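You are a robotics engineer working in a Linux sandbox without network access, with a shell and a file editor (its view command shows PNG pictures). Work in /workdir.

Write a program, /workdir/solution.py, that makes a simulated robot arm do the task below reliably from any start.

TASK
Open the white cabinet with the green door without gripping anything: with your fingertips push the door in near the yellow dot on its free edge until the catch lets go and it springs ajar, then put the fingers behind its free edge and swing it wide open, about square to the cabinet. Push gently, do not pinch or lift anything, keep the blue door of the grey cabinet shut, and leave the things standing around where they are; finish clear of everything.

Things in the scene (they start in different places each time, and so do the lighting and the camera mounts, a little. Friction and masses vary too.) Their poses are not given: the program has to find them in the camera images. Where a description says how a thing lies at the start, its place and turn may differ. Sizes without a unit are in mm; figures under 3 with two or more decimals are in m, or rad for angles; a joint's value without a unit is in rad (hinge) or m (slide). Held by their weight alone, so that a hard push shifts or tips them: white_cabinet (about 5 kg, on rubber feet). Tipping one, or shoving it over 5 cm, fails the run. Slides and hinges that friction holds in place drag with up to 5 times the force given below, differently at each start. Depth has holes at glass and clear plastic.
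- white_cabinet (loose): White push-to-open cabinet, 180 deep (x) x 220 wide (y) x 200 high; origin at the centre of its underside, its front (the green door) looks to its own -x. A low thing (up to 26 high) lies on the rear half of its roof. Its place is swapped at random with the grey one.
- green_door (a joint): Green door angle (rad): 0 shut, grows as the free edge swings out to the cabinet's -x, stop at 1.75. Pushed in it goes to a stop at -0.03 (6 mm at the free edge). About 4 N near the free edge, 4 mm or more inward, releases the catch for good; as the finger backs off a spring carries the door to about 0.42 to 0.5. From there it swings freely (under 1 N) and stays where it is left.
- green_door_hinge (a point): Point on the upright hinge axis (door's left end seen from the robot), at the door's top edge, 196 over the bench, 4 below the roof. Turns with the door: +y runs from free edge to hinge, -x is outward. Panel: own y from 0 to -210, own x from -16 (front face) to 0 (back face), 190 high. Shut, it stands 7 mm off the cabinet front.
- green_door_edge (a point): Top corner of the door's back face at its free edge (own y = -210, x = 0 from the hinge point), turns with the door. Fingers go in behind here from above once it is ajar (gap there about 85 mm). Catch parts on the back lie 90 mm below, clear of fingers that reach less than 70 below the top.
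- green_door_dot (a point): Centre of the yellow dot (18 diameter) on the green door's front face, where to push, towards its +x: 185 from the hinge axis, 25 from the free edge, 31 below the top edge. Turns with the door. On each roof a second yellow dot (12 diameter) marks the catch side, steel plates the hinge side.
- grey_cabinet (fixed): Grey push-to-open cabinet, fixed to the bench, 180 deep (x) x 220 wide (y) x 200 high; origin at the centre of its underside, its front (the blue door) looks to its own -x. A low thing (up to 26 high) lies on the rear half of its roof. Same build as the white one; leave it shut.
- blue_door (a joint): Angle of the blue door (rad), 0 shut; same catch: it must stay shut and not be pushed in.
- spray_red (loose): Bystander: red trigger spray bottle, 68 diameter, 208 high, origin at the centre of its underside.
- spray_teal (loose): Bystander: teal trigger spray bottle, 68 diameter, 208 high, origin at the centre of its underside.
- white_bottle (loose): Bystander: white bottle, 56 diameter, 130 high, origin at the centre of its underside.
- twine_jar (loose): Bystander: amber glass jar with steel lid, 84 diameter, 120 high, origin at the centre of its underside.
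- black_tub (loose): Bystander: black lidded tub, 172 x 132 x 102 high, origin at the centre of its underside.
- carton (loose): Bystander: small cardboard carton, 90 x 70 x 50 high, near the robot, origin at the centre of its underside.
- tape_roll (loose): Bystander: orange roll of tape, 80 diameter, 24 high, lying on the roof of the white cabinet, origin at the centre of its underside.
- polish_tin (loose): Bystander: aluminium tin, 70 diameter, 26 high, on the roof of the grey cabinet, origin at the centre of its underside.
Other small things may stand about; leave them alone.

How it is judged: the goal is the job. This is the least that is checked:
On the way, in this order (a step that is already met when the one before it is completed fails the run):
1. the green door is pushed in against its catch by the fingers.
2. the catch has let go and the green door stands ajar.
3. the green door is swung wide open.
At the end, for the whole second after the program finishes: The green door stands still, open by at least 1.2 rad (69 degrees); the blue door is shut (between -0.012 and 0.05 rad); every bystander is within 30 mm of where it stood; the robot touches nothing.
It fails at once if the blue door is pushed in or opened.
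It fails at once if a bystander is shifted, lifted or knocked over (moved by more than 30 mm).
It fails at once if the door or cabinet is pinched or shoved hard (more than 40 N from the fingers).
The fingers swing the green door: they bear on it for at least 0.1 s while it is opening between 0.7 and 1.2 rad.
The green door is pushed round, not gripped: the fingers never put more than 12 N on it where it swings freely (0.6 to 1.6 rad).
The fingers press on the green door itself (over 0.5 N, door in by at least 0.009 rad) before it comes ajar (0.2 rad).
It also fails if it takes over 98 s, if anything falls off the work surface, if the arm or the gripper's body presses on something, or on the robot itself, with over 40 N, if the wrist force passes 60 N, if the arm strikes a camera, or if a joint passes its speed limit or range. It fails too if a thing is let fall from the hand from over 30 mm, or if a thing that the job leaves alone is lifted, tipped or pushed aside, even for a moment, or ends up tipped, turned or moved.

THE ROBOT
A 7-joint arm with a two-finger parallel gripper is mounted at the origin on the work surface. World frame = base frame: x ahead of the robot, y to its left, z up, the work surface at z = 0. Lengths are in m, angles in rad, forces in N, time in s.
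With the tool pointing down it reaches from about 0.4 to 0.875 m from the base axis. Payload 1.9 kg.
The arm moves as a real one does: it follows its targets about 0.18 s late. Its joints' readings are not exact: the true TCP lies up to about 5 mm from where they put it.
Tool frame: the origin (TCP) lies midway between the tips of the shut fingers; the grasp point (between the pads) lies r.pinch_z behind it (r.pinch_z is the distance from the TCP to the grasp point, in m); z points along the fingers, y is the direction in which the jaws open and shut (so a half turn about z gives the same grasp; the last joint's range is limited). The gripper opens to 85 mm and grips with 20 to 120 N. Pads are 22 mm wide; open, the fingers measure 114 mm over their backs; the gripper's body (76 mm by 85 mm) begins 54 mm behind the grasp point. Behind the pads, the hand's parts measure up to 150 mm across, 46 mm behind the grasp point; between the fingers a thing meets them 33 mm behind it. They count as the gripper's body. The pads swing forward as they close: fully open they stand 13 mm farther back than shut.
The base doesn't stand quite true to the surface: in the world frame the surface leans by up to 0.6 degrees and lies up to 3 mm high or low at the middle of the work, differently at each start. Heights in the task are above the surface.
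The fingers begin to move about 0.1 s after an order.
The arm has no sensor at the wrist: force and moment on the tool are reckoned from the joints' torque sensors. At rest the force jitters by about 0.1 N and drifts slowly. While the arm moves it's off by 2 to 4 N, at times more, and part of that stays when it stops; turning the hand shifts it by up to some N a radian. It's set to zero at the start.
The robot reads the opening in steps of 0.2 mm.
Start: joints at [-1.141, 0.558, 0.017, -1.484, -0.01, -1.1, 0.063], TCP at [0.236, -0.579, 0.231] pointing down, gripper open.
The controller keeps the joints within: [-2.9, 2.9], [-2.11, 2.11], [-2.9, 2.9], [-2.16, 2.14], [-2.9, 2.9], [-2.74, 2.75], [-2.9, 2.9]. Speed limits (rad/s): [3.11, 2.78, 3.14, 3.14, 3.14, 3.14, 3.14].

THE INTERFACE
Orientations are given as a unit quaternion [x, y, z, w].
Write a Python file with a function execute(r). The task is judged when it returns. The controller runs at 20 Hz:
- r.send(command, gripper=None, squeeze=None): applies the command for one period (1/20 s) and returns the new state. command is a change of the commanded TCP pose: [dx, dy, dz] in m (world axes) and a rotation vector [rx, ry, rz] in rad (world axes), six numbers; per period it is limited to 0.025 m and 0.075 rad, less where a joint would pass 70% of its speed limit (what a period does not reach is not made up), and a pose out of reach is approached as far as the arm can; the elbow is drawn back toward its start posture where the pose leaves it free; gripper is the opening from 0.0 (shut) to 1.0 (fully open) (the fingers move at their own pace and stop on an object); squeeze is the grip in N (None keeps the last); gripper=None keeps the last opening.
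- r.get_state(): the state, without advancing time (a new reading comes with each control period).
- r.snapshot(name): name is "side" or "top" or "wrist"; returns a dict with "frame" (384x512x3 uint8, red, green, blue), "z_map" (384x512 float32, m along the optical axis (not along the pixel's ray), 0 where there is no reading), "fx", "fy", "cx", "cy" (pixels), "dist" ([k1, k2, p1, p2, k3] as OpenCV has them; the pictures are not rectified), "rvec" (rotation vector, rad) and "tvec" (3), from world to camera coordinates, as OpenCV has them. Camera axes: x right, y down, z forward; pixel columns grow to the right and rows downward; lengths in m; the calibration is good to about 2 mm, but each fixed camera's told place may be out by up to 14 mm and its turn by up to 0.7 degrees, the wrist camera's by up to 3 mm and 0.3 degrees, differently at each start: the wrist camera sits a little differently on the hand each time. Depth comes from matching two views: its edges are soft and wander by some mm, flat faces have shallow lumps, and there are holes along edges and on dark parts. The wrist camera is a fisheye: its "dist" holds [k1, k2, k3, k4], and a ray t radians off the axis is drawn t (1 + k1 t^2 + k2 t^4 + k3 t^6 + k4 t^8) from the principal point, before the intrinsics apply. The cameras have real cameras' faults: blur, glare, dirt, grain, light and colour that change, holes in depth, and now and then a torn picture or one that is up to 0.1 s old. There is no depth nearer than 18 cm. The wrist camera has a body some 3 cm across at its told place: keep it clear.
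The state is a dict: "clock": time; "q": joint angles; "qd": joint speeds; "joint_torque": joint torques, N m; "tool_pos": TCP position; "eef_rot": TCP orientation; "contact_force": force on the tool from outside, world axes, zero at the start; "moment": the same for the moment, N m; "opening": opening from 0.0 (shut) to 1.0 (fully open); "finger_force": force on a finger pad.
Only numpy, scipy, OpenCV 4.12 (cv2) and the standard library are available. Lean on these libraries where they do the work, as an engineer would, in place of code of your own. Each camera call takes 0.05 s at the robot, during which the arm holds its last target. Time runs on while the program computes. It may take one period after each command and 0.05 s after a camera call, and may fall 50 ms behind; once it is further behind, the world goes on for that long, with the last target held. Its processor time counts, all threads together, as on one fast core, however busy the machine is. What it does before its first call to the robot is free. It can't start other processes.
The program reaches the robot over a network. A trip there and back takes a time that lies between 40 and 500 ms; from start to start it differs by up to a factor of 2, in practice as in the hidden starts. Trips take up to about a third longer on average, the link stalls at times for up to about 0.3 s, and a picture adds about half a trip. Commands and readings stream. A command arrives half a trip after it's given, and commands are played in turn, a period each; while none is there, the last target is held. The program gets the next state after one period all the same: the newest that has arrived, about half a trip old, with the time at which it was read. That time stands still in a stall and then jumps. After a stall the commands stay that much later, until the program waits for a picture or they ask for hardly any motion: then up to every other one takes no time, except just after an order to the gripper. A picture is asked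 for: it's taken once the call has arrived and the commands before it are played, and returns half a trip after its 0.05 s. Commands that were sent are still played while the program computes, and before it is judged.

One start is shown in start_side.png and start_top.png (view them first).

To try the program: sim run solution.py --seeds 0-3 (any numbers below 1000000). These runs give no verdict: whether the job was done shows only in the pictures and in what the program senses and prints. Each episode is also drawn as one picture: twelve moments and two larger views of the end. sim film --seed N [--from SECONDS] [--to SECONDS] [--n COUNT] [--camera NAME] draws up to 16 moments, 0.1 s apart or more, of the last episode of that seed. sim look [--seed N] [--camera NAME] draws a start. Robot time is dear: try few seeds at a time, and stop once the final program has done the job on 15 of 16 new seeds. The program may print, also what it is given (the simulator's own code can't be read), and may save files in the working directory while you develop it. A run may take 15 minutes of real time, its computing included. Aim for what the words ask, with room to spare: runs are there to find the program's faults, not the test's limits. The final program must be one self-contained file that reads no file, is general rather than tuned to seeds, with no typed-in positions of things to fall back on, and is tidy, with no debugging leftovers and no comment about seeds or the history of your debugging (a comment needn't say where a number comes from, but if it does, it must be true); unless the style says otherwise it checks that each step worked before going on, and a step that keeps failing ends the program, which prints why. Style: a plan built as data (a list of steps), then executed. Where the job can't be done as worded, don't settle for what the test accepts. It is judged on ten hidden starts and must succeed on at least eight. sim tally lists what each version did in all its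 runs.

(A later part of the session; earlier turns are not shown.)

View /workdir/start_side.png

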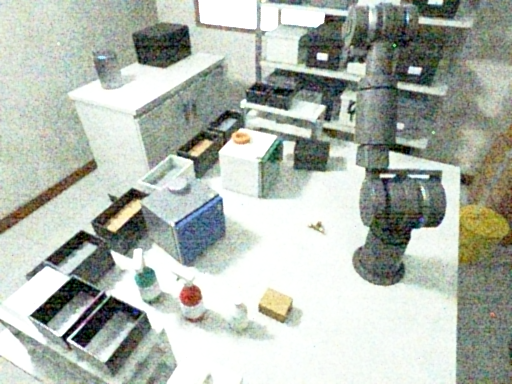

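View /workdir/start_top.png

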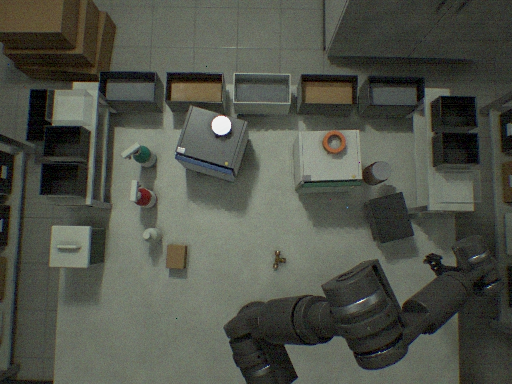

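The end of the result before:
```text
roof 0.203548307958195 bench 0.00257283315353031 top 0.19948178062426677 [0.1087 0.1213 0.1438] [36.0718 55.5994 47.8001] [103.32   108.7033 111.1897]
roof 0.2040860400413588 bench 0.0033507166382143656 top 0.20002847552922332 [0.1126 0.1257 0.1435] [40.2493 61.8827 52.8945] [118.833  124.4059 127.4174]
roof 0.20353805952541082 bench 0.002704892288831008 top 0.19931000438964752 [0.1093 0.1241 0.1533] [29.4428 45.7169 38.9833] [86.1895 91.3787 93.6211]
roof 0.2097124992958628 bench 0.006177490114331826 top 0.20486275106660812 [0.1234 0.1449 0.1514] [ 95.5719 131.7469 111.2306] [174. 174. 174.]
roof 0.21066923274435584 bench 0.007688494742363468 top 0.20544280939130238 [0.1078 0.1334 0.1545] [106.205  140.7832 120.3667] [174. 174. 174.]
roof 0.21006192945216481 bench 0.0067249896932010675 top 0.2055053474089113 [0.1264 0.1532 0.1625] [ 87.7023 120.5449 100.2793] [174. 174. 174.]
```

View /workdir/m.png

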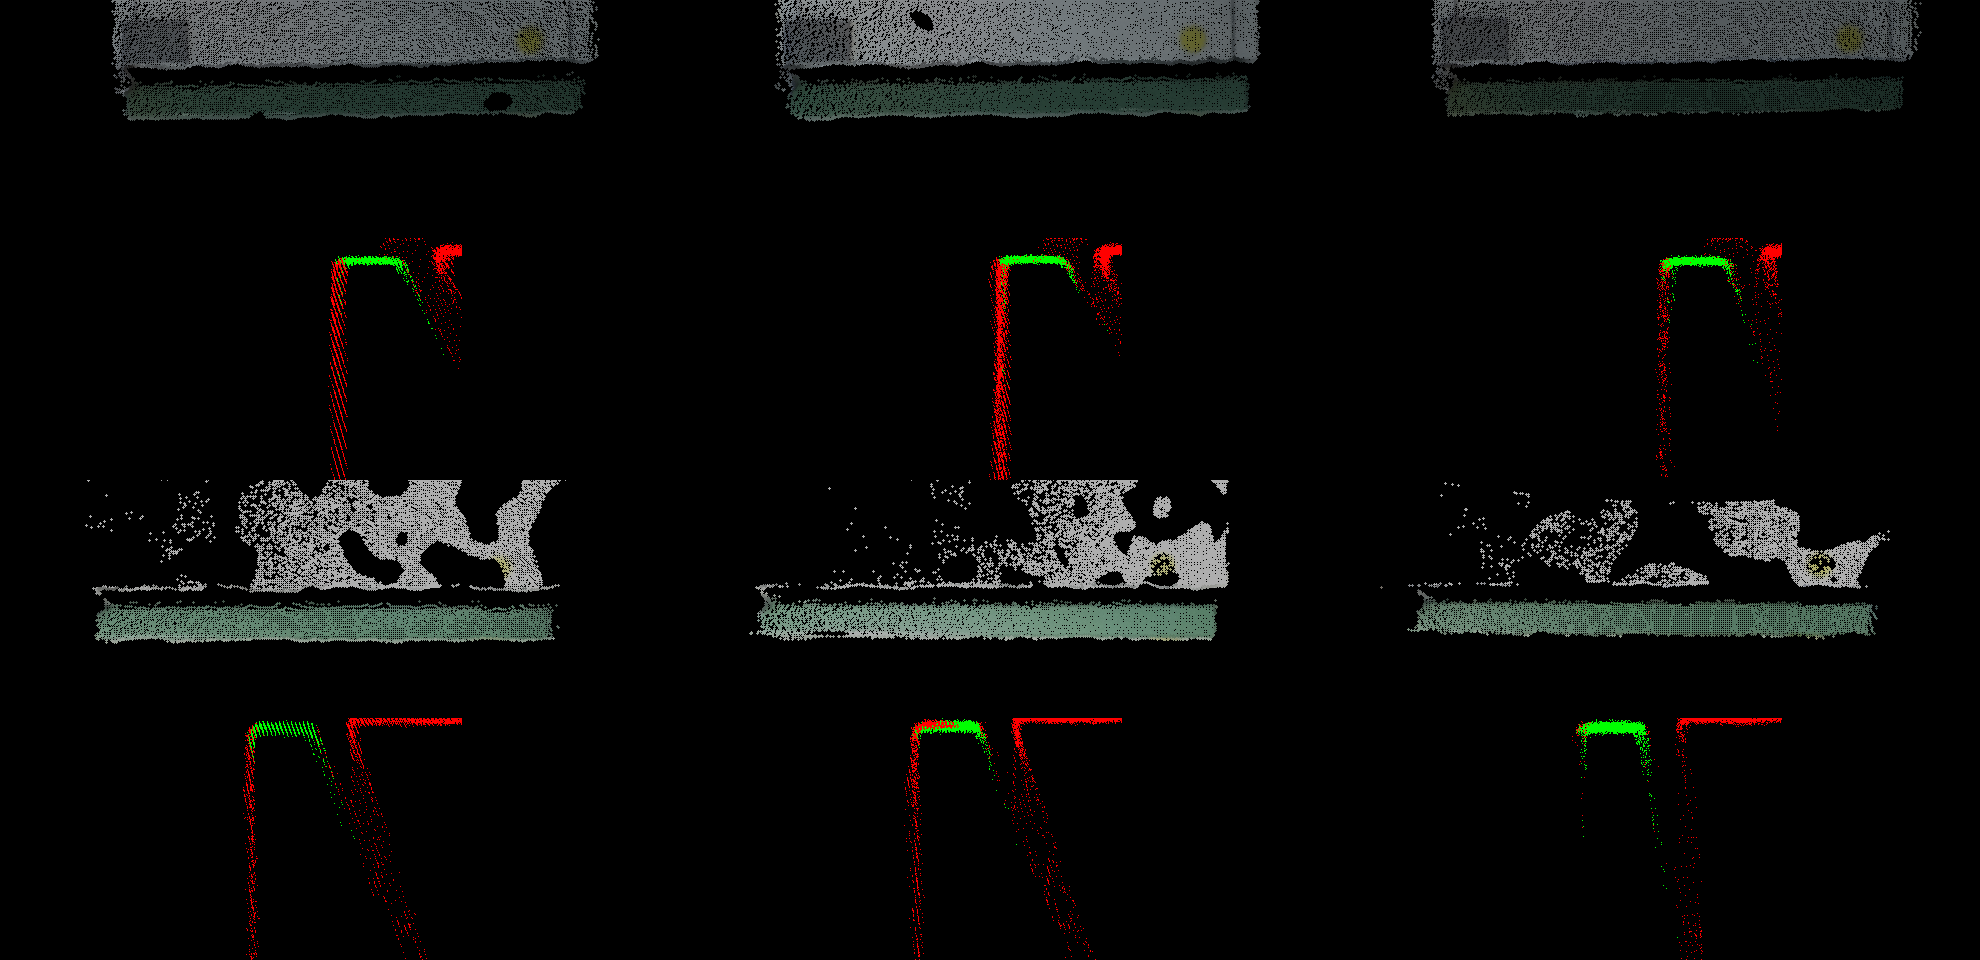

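```bash
cd /workdir; cat > solution.py <<'E'
"""Open the push-to-open cabinet with the green door, using the shut fingertips only.

The top camera finds the cabinet and the wrist camera measures its door. The fingertips
press the yellow dot under force feedback, let the door spring ajar, dip in behind its
free edge and walk it round the hinge. PLAN, at the end, lists the steps and their checks.
"""
from dataclasses import dataclass
from typing import Callable

import cv2
import numpy as np
from scipy.ndimage import uniform_filter1d
from scipy.spatial.transform import Rotation
from scipy.stats import theilslopes

# Cabinet and door (m).
ROOF_HEIGHT = 0.200
CABINET_WIDTH = 0.220
CABINET_DEPTH = 0.203            # with the shut door and the gap behind it
DOOR_HEIGHT = 0.196              # of its top edge over the bench
DOOR_WIDTH = 0.210
DOOR_THICKNESS = 0.016
DOT_RADIUS = 0.185               # from the hinge
DOT_DROP = 0.031                 # below the top edge

# Robot.
PERIOD = 0.05
SHOULDER = np.array([0.0, 0.0, 0.301])
HAND_LENGTH = 0.322              # wrist to TCP
MIN_WRIST_REACH = 0.470          # shoulder to wrist; any nearer and the elbow nears its limit
PAD_HALF_WIDTH = 0.011           # shut fingertips, along tool x
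PAD_HALF_DEPTH = 0.012           # shut fingertips, along tool y

# Motion (m, rad, s, N).
TRAVEL_HEIGHT = 0.34
PRESS_LEAN = 0.26                # the fingertips lead, so that only they meet the door
PRESS_STANDOFF = 0.012
PRESS_SPEED = 0.003
PRESS_FORCE = 9.0
PRESS_DEPTH = 0.008
RELEASE_ANGLE = 0.65             # beyond where the spring leaves the door
HOOK_RADIUS = 0.175
HOOK_DROP = 0.024                # the pads alone reach below the top edge
HOOK_GAP = 0.014
MAX_HAND_TURN = 1.1              # keeps the last joint well inside its range
BUMP_FORCE = 12.0

AJAR_ANGLE = 0.25
SQUARE_ANGLE = np.pi / 2
LEAST_OPEN_ANGLE = 1.25
SWEEP_MARGIN = 0.005
TIME_LIMIT = 95.0


class StepFailed(Exception):
    """A step or its check did not work out; the message says why."""


def require(condition, why):
    if not condition:
        raise StepFailed(why)


def about_z(angle):
    return Rotation.from_euler("z", angle)


# ---------------------------------------------------------------- geometry

@dataclass
class Door:
    """The door's place. Its frame: origin at the top of the hinge, x into the back face,
    y from the free edge to the hinge, z up."""
    hinge: np.ndarray
    yaw: float

    def to_world(self, local, angle=0.0):
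        return self.hinge + about_z(self.yaw - angle).apply(local)

    def to_local(self, points, angle=0.0):
        return (points - self.hinge) @ about_z(self.yaw - angle).as_matrix()


def hand_pose(position, yaw, lean=0.0):
    """Fingers down with tool x along yaw, tips leaning that way. Near the base the wrist
    is tilted outward as far as the elbow needs."""
    upright = about_z(yaw) * Rotation.from_euler("y", -lean) * Rotation.from_euler("x", np.pi)
    axis = np.array([-position[1], position[0], 0.0]) / np.hypot(*position[:2])
    tilts = np.linspace(0.0, 0.6, 13)
    fingers = Rotation.from_rotvec(np.outer(tilts, axis)).apply(upright.apply([0.0, 0.0, 1.0]))
    reach = np.linalg.norm(position - HAND_LENGTH * fingers - SHOULDER, axis=1)
    return position, Rotation.from_rotvec(axis * np.interp(MIN_WRIST_REACH, reach, tilts)) * upright


def press_pose(door, gap, angle=0.0):
    """Fingertips `gap` in front of the yellow dot, with the door at `angle`."""
    tip = door.to_world([-DOOR_THICKNESS - PAD_HALF_WIDTH - gap, -DOT_RADIUS, -DOT_DROP], angle)
    return hand_pose(tip, door.yaw - angle / 2, PRESS_LEAN * (1 - angle / RELEASE_ANGLE))


def hook_pose(door, gap, angle):
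    """Fingertips `gap` behind the door near its free edge, with the door at `angle`."""
    turn = min(angle, MAX_HAND_TURN)
    pad = PAD_HALF_WIDTH * np.cos(angle - turn) + PAD_HALF_DEPTH * np.sin(angle - turn)
    return hand_pose(door.to_world([pad + gap, -HOOK_RADIUS, -HOOK_DROP], angle), door.yaw - turn)


def look_pose(spot, yaw):
    """Hand at travel height, the wrist camera's clear view centred on `spot` at door height."""
    tip = spot - about_z(yaw).apply([0.06, 0.0, 0.0])
    return hand_pose(np.array([tip[0], tip[1], TRAVEL_HEIGHT]), yaw)


def at_height(pose, height):
    return np.array([pose[0][0], pose[0][1], height]), pose[1]


# ---------------------------------------------------------------- vision

class View:
    """A picture with a world point (NaN where there is no depth) and a greenness per pixel."""

    def __init__(self, shot, fisheye):
        self.lens = cv2.fisheye if fisheye else cv2
        self.matrix = np.array([[shot["fx"], 0, shot["cx"]], [0, shot["fy"], shot["cy"]], [0, 0, 1]])
        self.dist, self.rvec, self.tvec = (np.asarray(shot[k], float) for k in ("dist", "rvec", "tvec"))
        depth = np.where(shot["z_map"] > 0, shot["z_map"], np.nan)
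        pixels = np.indices(depth.shape, float)[::-1].reshape(2, -1).T.copy()
        rays = self.lens.undistortPoints(pixels[:, None], self.matrix, self.dist)
        rays = np.dstack([rays.reshape(*depth.shape, 2), np.ones_like(depth)])
        self.points = (rays * depth[..., None] - self.tvec) @ Rotation.from_rotvec(self.rvec).as_matrix()

        x, y, z = np.moveaxis(self.points, -1, 0)
        bench = np.abs(z) < 0.04
        require(bench.sum() > 2000, "the picture shows too little of the bench")
        self.bench_z = np.median(z[bench])
        colour = cv2.GaussianBlur(shot["frame"].astype(np.float32), (0, 0), 1.0)
        colour /= np.maximum(np.median(colour[bench], axis=0), 1.0)
        self.green = (2 * colour[..., 1] - colour[..., 0] - colour[..., 2]) / (colour.sum(axis=-1) + 0.1)

    def sample(self, points):
        """The height and the greenness seen in the direction of each world point."""
        pixels = self.lens.projectPoints(points[:, None], self.rvec, self.tvec, self.matrix, self.dist)[0]
        last = np.array(self.green.shape[::-1]) - 1
        u, v = np.clip(np.rint(pixels[:, 0]), 0, last).astype(int).T
        return self.points[v, u, 2], self.green[v, u]


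def find_roofs(view):
    """Centre and yaw of the two patches within reach that best match a cabinet's roof."""
    cell, corner, shape = 0.005, np.array([0.2, -0.65]), (170, 260)
    points = view.points[np.isfinite(view.points[..., 2])]
    height = points[:, 2] - view.bench_z
    span = [(c, c + n * cell) for c, n in zip(corner, shape)]
    high, low = (np.histogram2d(*points[mask, :2].T, shape, span)[0] > 0
                 for mask in (np.abs(height - ROOF_HEIGHT - 0.01) < 0.035, height < 0.15))
    evidence = np.where(high, 1.0, np.where(low, -1.0, -0.3)).astype(np.float32)

    grid = (np.indices((71, 71)) - 35) * cell
    yaws = np.radians(np.arange(-44, 45, 2))
    scores = []
    for yaw in yaws:
        x, y = np.abs(np.tensordot(about_z(-yaw).as_matrix()[:2, :2], grid, 1))
        outside = np.maximum(x - CABINET_DEPTH / 2, y - CABINET_WIDTH / 2)
        roof, rim = outside < 0, (outside >= 0) & (outside < 0.02)
        template = (0.6 * roof / roof.sum() - 0.4 * rim / rim.sum()).astype(np.float32)
        scores.append(cv2.filter2D(evidence, -1, template, borderType=cv2.BORDER_CONSTANT))
    best, best_yaw = np.max(scores, axis=0), yaws[np.argmax(scores, axis=0)]

    centres = corner + (np.moveaxis(np.indices(shape), 0, -1) + 0.5) * cell
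    best[np.abs(centres[..., 1]) > 0.5] = -1
    roofs = []
    for _ in range(2):
        peak = np.unravel_index(best.argmax(), shape)
        if best[peak] > 0.3:
            roofs.append((centres[peak], best_yaw[peak]))
        best[np.linalg.norm(centres - centres[peak], axis=-1) < 0.18] = -1
    return roofs


def find_green_door(view):
    """Rough place of the greenest cabinet front in the top camera's view."""
    found = []
    for centre, yaw in find_roofs(view):
        offset = [DOOR_THICKNESS - CABINET_DEPTH / 2, DOOR_WIDTH / 2, DOOR_HEIGHT]
        door = Door(np.append(centre, view.bench_z) + about_z(yaw).apply(offset), yaw)
        x, y, z = np.moveaxis(door.to_local(view.points), -1, 0)
        front = (x > -0.035) & (x < 0.005) & (y < -0.02) & (y > -0.19) & (z > -0.16) & (z < 0.03)
        if front.sum() > 30:
            found.append((view.green[front].mean(), door))
    require(found, "no cabinet in the top camera's view")
    green, door = max(found, key=lambda item: item[0])
    require(green > 0.02, "no cabinet with a green door in the top camera's view")
    return door


def fit_shut_door(view, rough):
    """Exact place of the shut door, from its top edge in a wrist view."""
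    x, y, z = rough.to_local(view.points).reshape(-1, 3).T
    near = (np.abs(x) < 0.07) & (np.abs(y + DOOR_WIDTH / 2) < 0.07) & (np.abs(z) < 0.025)
    require(near.sum() > 500, "the wrist camera does not see the cabinet")
    near &= z > np.median(z[near]) - 0.010
    x, y, z = x[near], y[near], z[near]
    slices = np.floor(y / 0.005)
    edge = np.array([(y[slices == s].mean(), np.percentile(x[slices == s], 1)) for s in np.unique(slices)])
    slope, offset = theilslopes(edge[:, 1], edge[:, 0], method="joint")[:2]
    require(np.median(np.abs(edge[:, 1] - offset - slope * edge[:, 0])) < 0.0015,
            "the door's front edge does not look straight")
    strip = np.abs(x - offset - slope * y - DOOR_THICKNESS / 2) < 0.005
    require(strip.sum() > 200, "the door's top edge gives too little depth")
    door = Door(rough.to_world([offset + DOOR_THICKNESS, 0.0, np.median(z[strip])]),
                rough.yaw - np.arctan(slope))

    along = np.arange(-DOOR_WIDTH - 0.06, 0.06, 0.001)
    line = np.column_stack([np.full_like(along, -DOOR_THICKNESS / 2), along, np.zeros_like(along)])
    height, green = view.sample(door.to_world(line))
    door_green = np.median(green[np.abs(along + DOOR_WIDTH / 2) < 0.07])
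    require(door_green > 0.04, "the door under the wrist camera is not green")
    level = np.nan_to_num(np.sign(0.008 - np.abs(height - door.hinge[2])))
    match = uniform_filter1d(level + np.clip(2 * green / door_green - 1, -1, 1),
                             round(DOOR_WIDTH / 0.001), mode="constant", cval=-2.0)
    require(match.max() > 1.0, "the door's ends are not clear in the picture")
    return Door(door.to_world([0.0, along[match.argmax()] + DOOR_WIDTH / 2, 0.0]), door.yaw)


def polar(door, points):
    """Distance from the hinge, angle from the shut door and height over its top edge."""
    x, y, z = door.to_local(points).reshape(-1, 3).T
    return np.hypot(x, y), np.arctan2(-x, -y), z


def door_angle(view, door):
    """The angle at which the door's top edge is seen."""
    radius, angle, z = polar(door, view.points)
    top = (np.abs(z) < 0.008) & (radius > 0.08) & (radius < 0.2) & (angle > -0.02) & (angle < 2.0)
    radius = radius[top]
    angle = angle[top] - np.arcsin(DOOR_THICKNESS / 2 / radius)
    counts = np.histogram2d(angle, radius, [np.arange(-0.15, 2.0, 0.02), np.linspace(0.08, 0.2, 13)])[0]
    cover = uniform_filter1d((counts > 2).mean(axis=1), 3)
    require(cover.max() > 0.5, "the wrist camera does not see the door's top edge")
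    return float(np.median(angle[np.abs(angle - (-0.14 + 0.02 * cover.argmax())) < 0.09]))


def free_angle(view, door, now):
    """How far the door can swing on from `now` before it comes near anything in view."""
    radius, angle, z = polar(door, view.points)
    in_way = ((radius > 0.06) & (radius < DOOR_WIDTH + SWEEP_MARGIN) & (angle > now + 0.4)
              & (z > 0.02 - DOOR_HEIGHT) & (z < 0.02))
    meets = np.sort(angle[in_way] - np.arcsin((DOOR_THICKNESS + SWEEP_MARGIN) / radius[in_way]))
    stray_points = 25
    return meets[stray_points] if len(meets) > stray_points else np.pi


# ---------------------------------------------------------------- motion

class Arm:
    """Streams smooth paths to the robot and keeps track of the commanded pose."""

    def __init__(self, robot):
        self.robot = robot
        self.state = robot.get_state()
        self.target = self.pose

    @property
    def pose(self):
        return np.array(self.state["tool_pos"]), Rotation.from_quat(self.state["eef_rot"])

    @property
    def force(self):
        return np.array(self.state["contact_force"])

    def command(self, pose):
        change = np.append(pose[0] - self.target[0], (pose[1] * self.target[1].inv()).as_rotvec())
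        self.state = self.robot.send(change, gripper=0.0, squeeze=20.0)
        self.target = pose

    def settle(self):
        """Wait until the readings show the arm at rest, then take the target from them."""
        still = 0
        for waited in range(60):
            clock = self.state["clock"]
            self.command(self.target)
            if self.state["clock"] > clock:
                still = still + 1 if np.abs(self.state["qd"]).max() < 0.012 else 0
            arrived = np.linalg.norm(self.pose[0] - self.target[0]) < 0.002
            if still >= 3 and (arrived or waited > 25):
                break
        self.target = self.pose

    def follow(self, path, duration, guarded=False):
        """Run along path(0..1), easing in and out. If guarded, stop at a bump."""
        rest = self.force
        for share in (1 - np.cos(np.linspace(0, np.pi, int(duration / PERIOD) + 2)[1:])) / 2:
            self.command(path(share))
            if guarded and np.linalg.norm(self.force - rest) > BUMP_FORCE:
                self.glide(self.pose)
                raise StepFailed("the hand bumped into something")

    def glide(self, pose, speed=0.2, guarded=False):
        """Go straight to `pose` at a mean `speed`, without waiting for the arm."""
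        start, heading = self.target
        shift, turn = pose[0] - start, (pose[1] * heading.inv()).as_rotvec()
        duration = max(np.linalg.norm(shift) / speed, np.linalg.norm(turn) / 0.6, 0.3)
        self.follow(lambda s: (start + s * shift, Rotation.from_rotvec(s * turn) * heading), duration, guarded)

    def move(self, pose, speed=0.2, guarded=False):
        """Go straight to `pose` and make sure of having arrived."""
        for _ in range(3):
            self.glide(pose, speed, guarded)
            self.settle()
            position, heading = self.pose
            if np.linalg.norm(position - pose[0]) < 0.003 and (heading * pose[1].inv()).magnitude() < 0.03:
                return
        raise StepFailed(f"the arm cannot reach {np.round(pose[0], 3)}")

    def rise(self):
        if self.target[0][2] < TRAVEL_HEIGHT - 0.03:
            self.glide(at_height(self.target, TRAVEL_HEIGHT), 0.12)

    def view(self, camera):
        return View(self.robot.snapshot(camera), fisheye=camera == "wrist")


# ---------------------------------------------------------------- steps

@dataclass
class Job:
    """What the steps share."""
    arm: Arm
    door: Door = None
    angle: float = 0.0
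    goal: float = SQUARE_ANGLE
    attempt: int = 0


def find_cabinet(job):
    job.door = find_green_door(job.arm.view("top"))


def measure_door(job):
    arm, door = job.arm, job.door
    arm.rise()
    spot = door.to_world([-0.02 - 0.02 * job.attempt, -DOOR_WIDTH / 2, 0.0])
    arm.move(look_pose(spot, door.yaw))
    job.door = fit_shut_door(arm.view("wrist"), door)


def check_measurement(job):
    again = fit_shut_door(job.arm.view("wrist"), job.door)
    require(np.linalg.norm(again.hinge - job.door.hinge) < 0.005 and abs(again.yaw - job.door.yaw) < 0.02,
            "two looks at the door disagree")


def press_door(job):
    arm, door = job.arm, job.door
    arm.rise()
    clear = press_pose(door, PRESS_STANDOFF + 0.01)
    arm.glide(at_height(clear, door.hinge[2] + 0.03), 0.12)
    arm.move(clear, 0.06, guarded=True)
    start = press_pose(door, PRESS_STANDOFF)
    arm.move(start, 0.02)
    start = arm.target
    inward = about_z(door.yaw).apply([1.0, 0.0, 0.0])
    rest = arm.force
    travel = 0.0
    while travel < PRESS_STANDOFF + PRESS_DEPTH and (rest - arm.force) @ inward < PRESS_FORCE:
        travel += PRESS_SPEED * PERIOD
        arm.command((start[0] + travel * inward, start[1]))
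    for _ in range(20):
        arm.command(arm.target)
    arm.glide(press_pose(door, 0.0), 0.015)
    arm.follow(lambda s: press_pose(door, 0.0, s * RELEASE_ANGLE), 2.5)


def look_at_door(job, spot, yaw):
    """Lift the hand clear, look down at `spot` and note the door's angle."""
    job.arm.rise()
    job.arm.move(look_pose(spot, yaw))
    view = job.arm.view("wrist")
    job.angle = door_angle(view, job.door)
    return view


def check_ajar(job):
    view = look_at_door(job, job.door.to_world([-0.07, -0.08, 0.0]), job.door.yaw)
    require(job.angle > AJAR_ANGLE, f"the catch did not let go (door at {job.angle:.2f} rad)")
    job.goal = min(SQUARE_ANGLE, free_angle(view, job.door, job.angle))


def swing_door(job):
    arm, door, start = job.arm, job.door, job.angle
    require(job.goal > LEAST_OPEN_ANGLE, f"something stands in the door's way at {job.goal:.2f} rad")
    arm.rise()
    behind = hook_pose(door, HOOK_GAP, start)
    arm.move(at_height(behind, door.hinge[2] + 0.025), 0.12)
    arm.move(behind, 0.04, guarded=True)
    arm.glide(hook_pose(door, 0.0, start), 0.015, guarded=True)
    arm.follow(lambda s: hook_pose(door, 0.0, start + s * (job.goal - start)),
               1.0 + 4.5 * abs(job.goal - start), guarded=True)
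    arm.move(hook_pose(door, HOOK_GAP, job.goal), 0.02)


def check_open(job):
    door = job.door
    look_at_door(job, door.to_world([0.0, -0.14, 0.0], job.goal), door.yaw - MAX_HAND_TURN)
    require(job.angle > max(job.goal - 0.12, LEAST_OPEN_ANGLE), f"the door stands at only {job.angle:.2f} rad")


def stand_clear(job):
    job.arm.rise()
    job.arm.settle()


def check_clear(job):
    require(job.arm.pose[0][2] > TRAVEL_HEIGHT - 0.04, "the hand is still low")


@dataclass(frozen=True)
class Step:
    name: str
    action: Callable
    check: Callable = None       # None: the action checks its own result
    tries: int = 3
    seconds: float = 5.0         # a try is begun only with this much time left


PLAN = [
    Step("find the cabinet with the green door", find_cabinet, tries=5),
    Step("measure its door from close by", measure_door, check_measurement, tries=4),
    Step("press the door in and let it spring ajar", press_door, check_ajar, seconds=25.0),
    Step("swing the door wide open", swing_door, check_open, seconds=18.0),
    Step("stand clear", stand_clear, check_clear, seconds=0.0),
]


def run_step(job, step):
    """Try a step until its check passes; say whether it did."""
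    for job.attempt in range(step.tries):
        if job.arm.state["clock"] + step.seconds > TIME_LIMIT:
            print(f"{step.name}: no time left")
            return False
        try:
            step.action(job)
            if step.check:
                step.check(job)
            return True
        except StepFailed as why:
            print(f"{step.name}: try {job.attempt + 1} failed: {why}")
    return False


def execute(r):
    job = Job(Arm(r))
    for step in PLAN:
        if not run_step(job, step):
            print(f"Giving up: could not {step.name}.")
            stand_clear(job)
            return
    print(f"Done: the green door stands open at {job.angle:.2f} rad (aim {job.goal:.2f}).")
E
cat > dev/wrap.txt <<'E'

_execute = execute
def execute(r):
    import pickle, time
    class P:
        pinch_z=r.pinch_z
        log=[]; shots=[]; marks=[]
        def get_state(s): return r.get_state()
        def send(s,c,**k):
            st=r.send(c,**k); s.log.append((st,np.array(c))); return st
        def snapshot(s,n):
            c=r.snapshot(n); s.shots.append(dict(c,name=n,i=len(s.log))); return c
    p=P(); g=globals(); rs=g['run_step']; jobs=[]
    def run(job,step):
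        ok=rs(job,step); jobs.append(job); p.marks.append((step.name,len(p.log)))
        print('  ',step.name[:12],round(job.arm.state['clock'],1),job.door and (job.door.hinge.round(4),round(job.door.yaw,3)),round(job.angle,3),round(job.goal,3)); return ok
    g['run_step']=run
    try: _execute(p)
    finally:
        g['run_step']=rs
        Q=np.array([l[0]['q'] for l in p.log]); print('qmin',Q.min(0).round(2),'qmax',Q.max(0).round(2))
        d=jobs[-1].door
        pickle.dump(dict(log=p.log,shots=p.shots,marks=p.marks,hinge=d.hinge,yaw=d.yaw),open('/workdir/dev/r_%d.pkl'%int(time.time()*1000),'wb'))
E
cat > dev/t1.py <<'E'
import sys,glob,pickle,time; sys.path.insert(0,'.')
from solution import *
for f in sorted(glob.glob('dev/p1_*')):
    d=pickle.load(open(f,'rb')); t=time.process_time(); v=View(d['shots'][0],False); t1=time.process_time(); dr=find_green_door(v); print(dr,t1-t,time.process_time()-t1)
    for c in d['shots'][1:]:
        try:
            t=time.process_time();v=View(c,True); e=fit_shut_door(v,dr); print(e,door_angle(v,e),free_angle(v,e,0.3),time.process_time()-t)
        except StepFailed as x: print(x)
E
python3 dev/t1.py
```

```text
Door(hinge=array([ 0.57755947, -0.10811683,  0.19635728]), yaw=np.float64(-0.3839724354387525)) 0.051122279999999964 0.164310674
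Door(hinge=array([ 0.58598346, -0.12877306,  0.19970501]), yaw=np.float64(-0.36288452360830475)) 0.010799770261374173 2.506951301723834 0.056296921000000166
the door's front edge does not look straight
Door(hinge=array([ 0.58650749, -0.13006474,  0.20017836]), yaw=np.float64(-0.36772577883837704)) 0.009851049762281676 2.503742979221232 0.04882125900000012
Door(hinge=array([ 0.58814762, -0.12964986,  0.19948431]), yaw=np.float64(-0.37115540488333215)) 0.00714708190066711 2.4897842889863497 0.04506955699999993
the door's ends are not clear in the picture
Door(hinge=array([0.5382189 , 0.35957885, 0.2070374 ]), yaw=np.float64(0.13962634015954636)) 0.030133991000000027 0.15803634099999986
Door(hinge=array([0.52681056, 0.36403397, 0.20524791]), yaw=np.float64(0.15252447359013033)) 0.012281666100451553 2.2903614386076128 0.04747970900000009
the door's front edge does not look straight
Door(hinge=array([0.5294156 , 0.36137107, 0.20606667]), yaw=np.float64(0.1444870822193329)) 0.008571418024364872 2.2744833014341603 0.051443479000000014
Door(hinge=array([0.53052864, 0.36455702, 0.20560584]), yaw=np.float64(0.13954965376635545)) 0.009306181037125227 2.261814778404892 0.048446078000000004
the wrist camera does not see the door's top edge
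```

```bash
cd /workdir; cat > dev/go.sh <<'E'
cd /workdir; mkdir -p dev/old; mv dev/r_*.pkl dev/old 2>/dev/null; cat solution.py dev/wrap.txt > dev/logged.py; sim run dev/logged.py --seeds $1
E
bash dev/go.sh 0-1
cat > dev/plot.py <<'E'
import sys,glob,pickle,numpy as np,cv2; sys.path.insert(0,'.')
from solution import *
def chart(x,ys,w=950,h=380,yr=None,title=''):
    im=np.full((h,w,3),255,'u1'); x=np.asarray(x); lo,hi=yr
    X=lambda v:(40+(v-x.min())/(np.ptp(x)+1e-9)*(w-50)); Y=lambda v:(h-20-(np.clip(v,lo,hi)-lo)/(hi-lo)*(h-30))
    for v in range(int(lo),int(hi)+1,2): cv2.line(im,(40,int(Y(v))),(w,int(Y(v))),(220,)*3); cv2.putText(im,str(v),(2,int(Y(v))+4),0,.4,(0,0,0))
    for v in np.arange(np.ceil(x.min()),x.max(),1): cv2.line(im,(int(X(v)),0),(int(X(v)),h-20),(230,)*3); cv2.putText(im,'%d'%v,(int(X(v))-5,h-5),0,.35,(0,0,0))
    for y,c in zip(ys,[(0,0,255),(0,160,0),(255,0,0),(0,0,0),(200,0,200),(0,160,220)]): cv2.polylines(im,[np.c_[X(x),Y(y)].astype('i4')],False,c,1,cv2.LINE_AA)
    cv2.putText(im,title,(50,15),0,.5,(0,0,0)); return im
rows=[]
for f in (sys.argv[1:] or sorted(glob.glob('dev/r_*.pkl'))):
    d=pickle.load(open(f,'rb')); D=Door(d['hinge'],d['yaw']); S=[l[0] for l in d['log']]
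    t=np.array([s['clock'] for s in S]); P=D.to_local(np.array([s['tool_pos'] for s in S])); Fw=np.array([s['contact_force'] for s in S]); F=Fw@about_z(D.yaw).as_matrix()
    C=D.to_local(S[0]['tool_pos']+np.cumsum([l[1][:3] for l in d['log']],0))
    m=[i for _,i in d['marks']]
    k=np.arange(m[1],m[2]); k=k[(P[k,2]<-.02)&(P[k,0]>-.06)]; k=np.arange(k[0],k[-1])
    a=chart(t[k],[-F[k,0],F[k,1],F[k,2],(P[k,0]+.027)*1e3,(C[k,0]+.027)*1e3],yr=(-14,18),title=f[-10:]+' press: red -Fx, black x mm, magenta cmd')
    if len(m)>3 and m[3]>m[2]:
        k=np.arange(m[2],m[3]); an=np.arctan2(-P[k,0],-P[k,1]); Fn=F[k,0]*np.cos(an)-F[k,1]*np.sin(an); Fr=-F[k,0]*np.sin(an)-F[k,1]*np.cos(an)
        b=chart(t[k],[Fn,Fr,F[k,2],an*5,P[k,2]*100],yr=(-10,12),title='swing: red normal, green radial, blue z, black angle*5')
    else: b=a*0
    rows.append(np.hstack([a,b]))
cv2.imwrite('m.png',np.vstack(rows))
E
python3 dev/plot.py
```

View /workdir/m.png

```text
seed 0: ran (52.89 s, 0.11 s of it while the program computed)
  peaks (forces smoothed over 0.04 s; joint_speed as a share of its limit): {'wrist_N': 11.45, 'joint_speed': 0.26}
  printed:
       find the cab 0.0 (array([0.5382, 0.3596, 0.207 ]), np.float64(0.14)) 0.0 1.571
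       measure its  8.9 (array([0.5306, 0.3656, 0.2055]), np.float64(0.143)) 0.0 1.571
       press the do 30.8 (array([0.5306, 0.3656, 0.2055]), np.float64(0.143)) 0.429 1.571
       swing the do 49.9 (array([0.5306, 0.3656, 0.2055]), np.float64(0.143)) 1.569 1.571
       stand clear 51.1 (array([0.5306, 0.3656, 0.2055]), np.float64(0.143)) 1.569 1.571
    Done: the green door stands open at 1.57 rad (aim 1.57).
    qmin [-1.15 -0.01 -0.21 -2.01 -0.09 -1.34  0.03] qmax [ 0.94  0.56  0.4  -1.32  0.12 -0.49  1.84]
seed 1: ran (48.64 s, 0.12 s of it while the program computed)
  peaks (forces smoothed over 0.04 s; joint_speed as a share of its limit): {'wrist_N': 11.46, 'joint_speed': 0.21}
  printed:
       find the cab 0.0 (array([ 0.5776, -0.1081,  0.1964]), np.float64(-0.384)) 0.0 1.571
       measure its  6.9 (array([ 0.5882, -0.1308,  0.1993]), np.float64(-0.372)) 0.0 1.571
       press the do 27.0 (array([ 0.5882, -0.1308,  0.1993]), np.float64(-0.372)) 0.435 1.571
       swing the do 46.0 (array([ 0.5882, -0.1308,  0.1993]), np.float64(-0.372)) 1.572 1.571
       stand clear 46.9 (array([ 0.5882, -0.1308,  0.1993]), np.float64(-0.372)) 1.572 1.571
    Done: the green door stands open at 1.57 rad (aim 1.57).
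    qmin [-1.15  0.16 -0.25 -2.03 -0.04 -1.34 -0.24] qmax [ 0.15  0.56  0.2  -1.32  0.13 -0.51  1.48]
seed 0 drawn, picture: /workdir/pics/film_6_0.png
seed 1 drawn, picture: /workdir/pics/film_6_1.png
2 run
```

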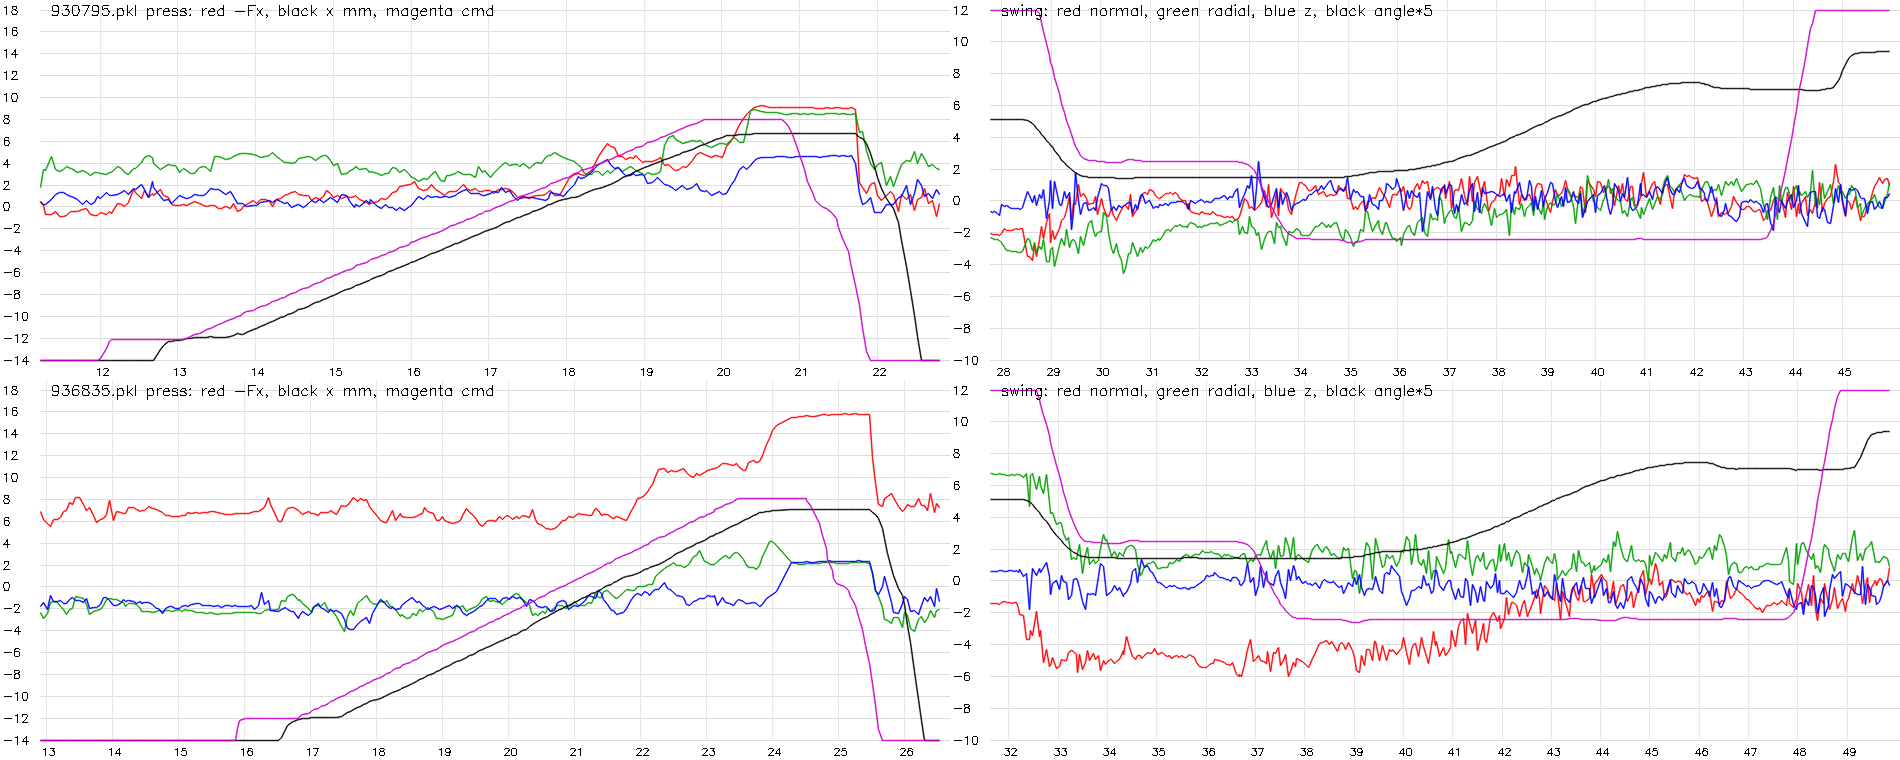

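View /workdir/pics/film_6_0.png

```bash
cd /workdir; sim film --seed 1 --from 18 --to 44 --n 16 --camera wrist
```

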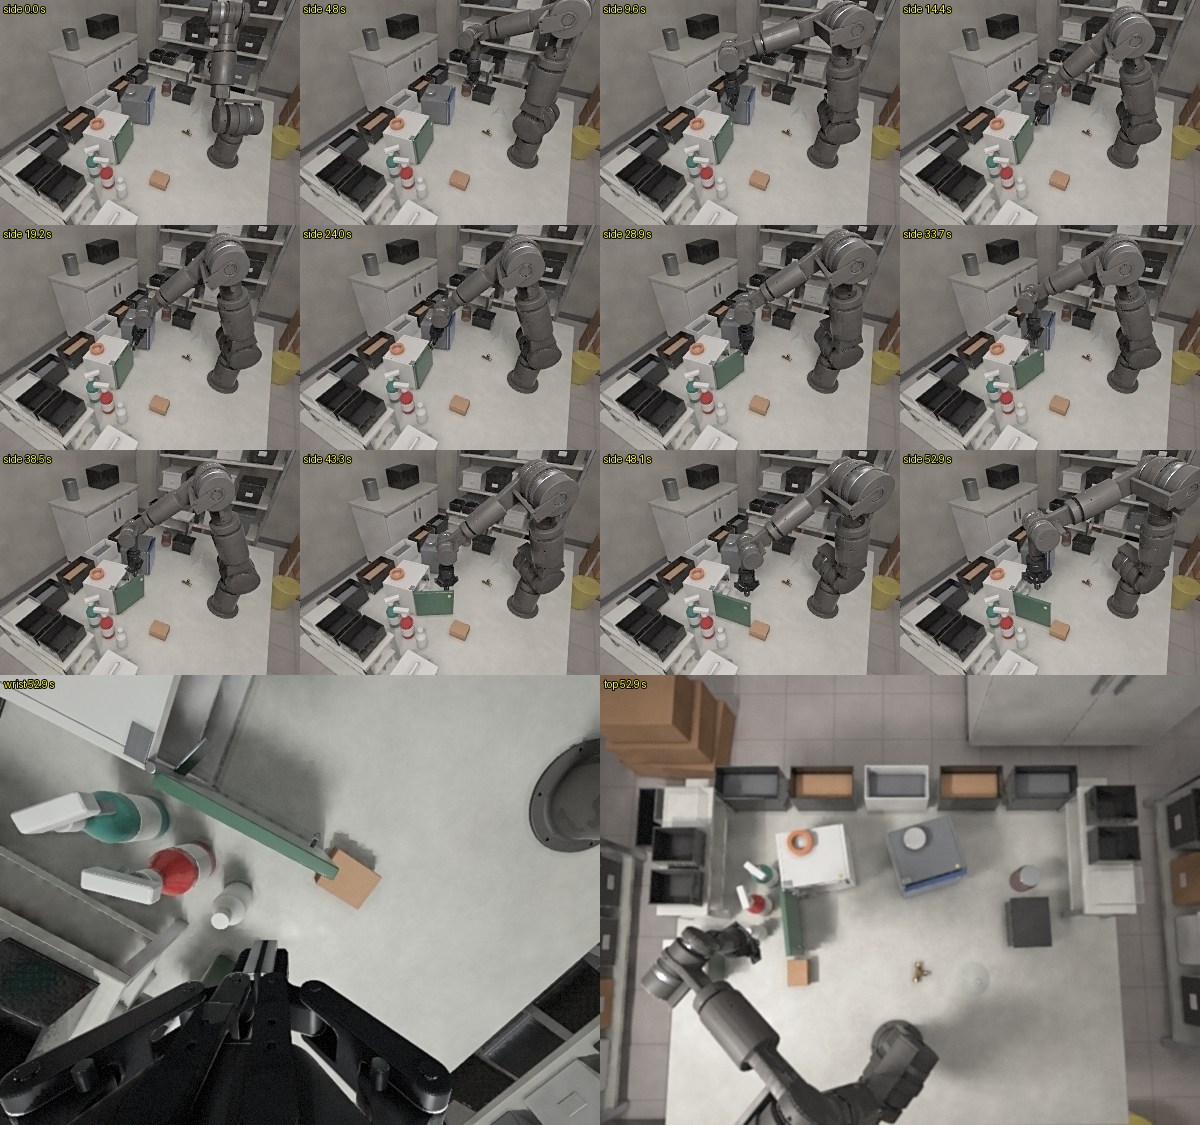

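```text
picture: /workdir/pics/part_0_1.png
```

View /workdir/pics/part_0_1.png

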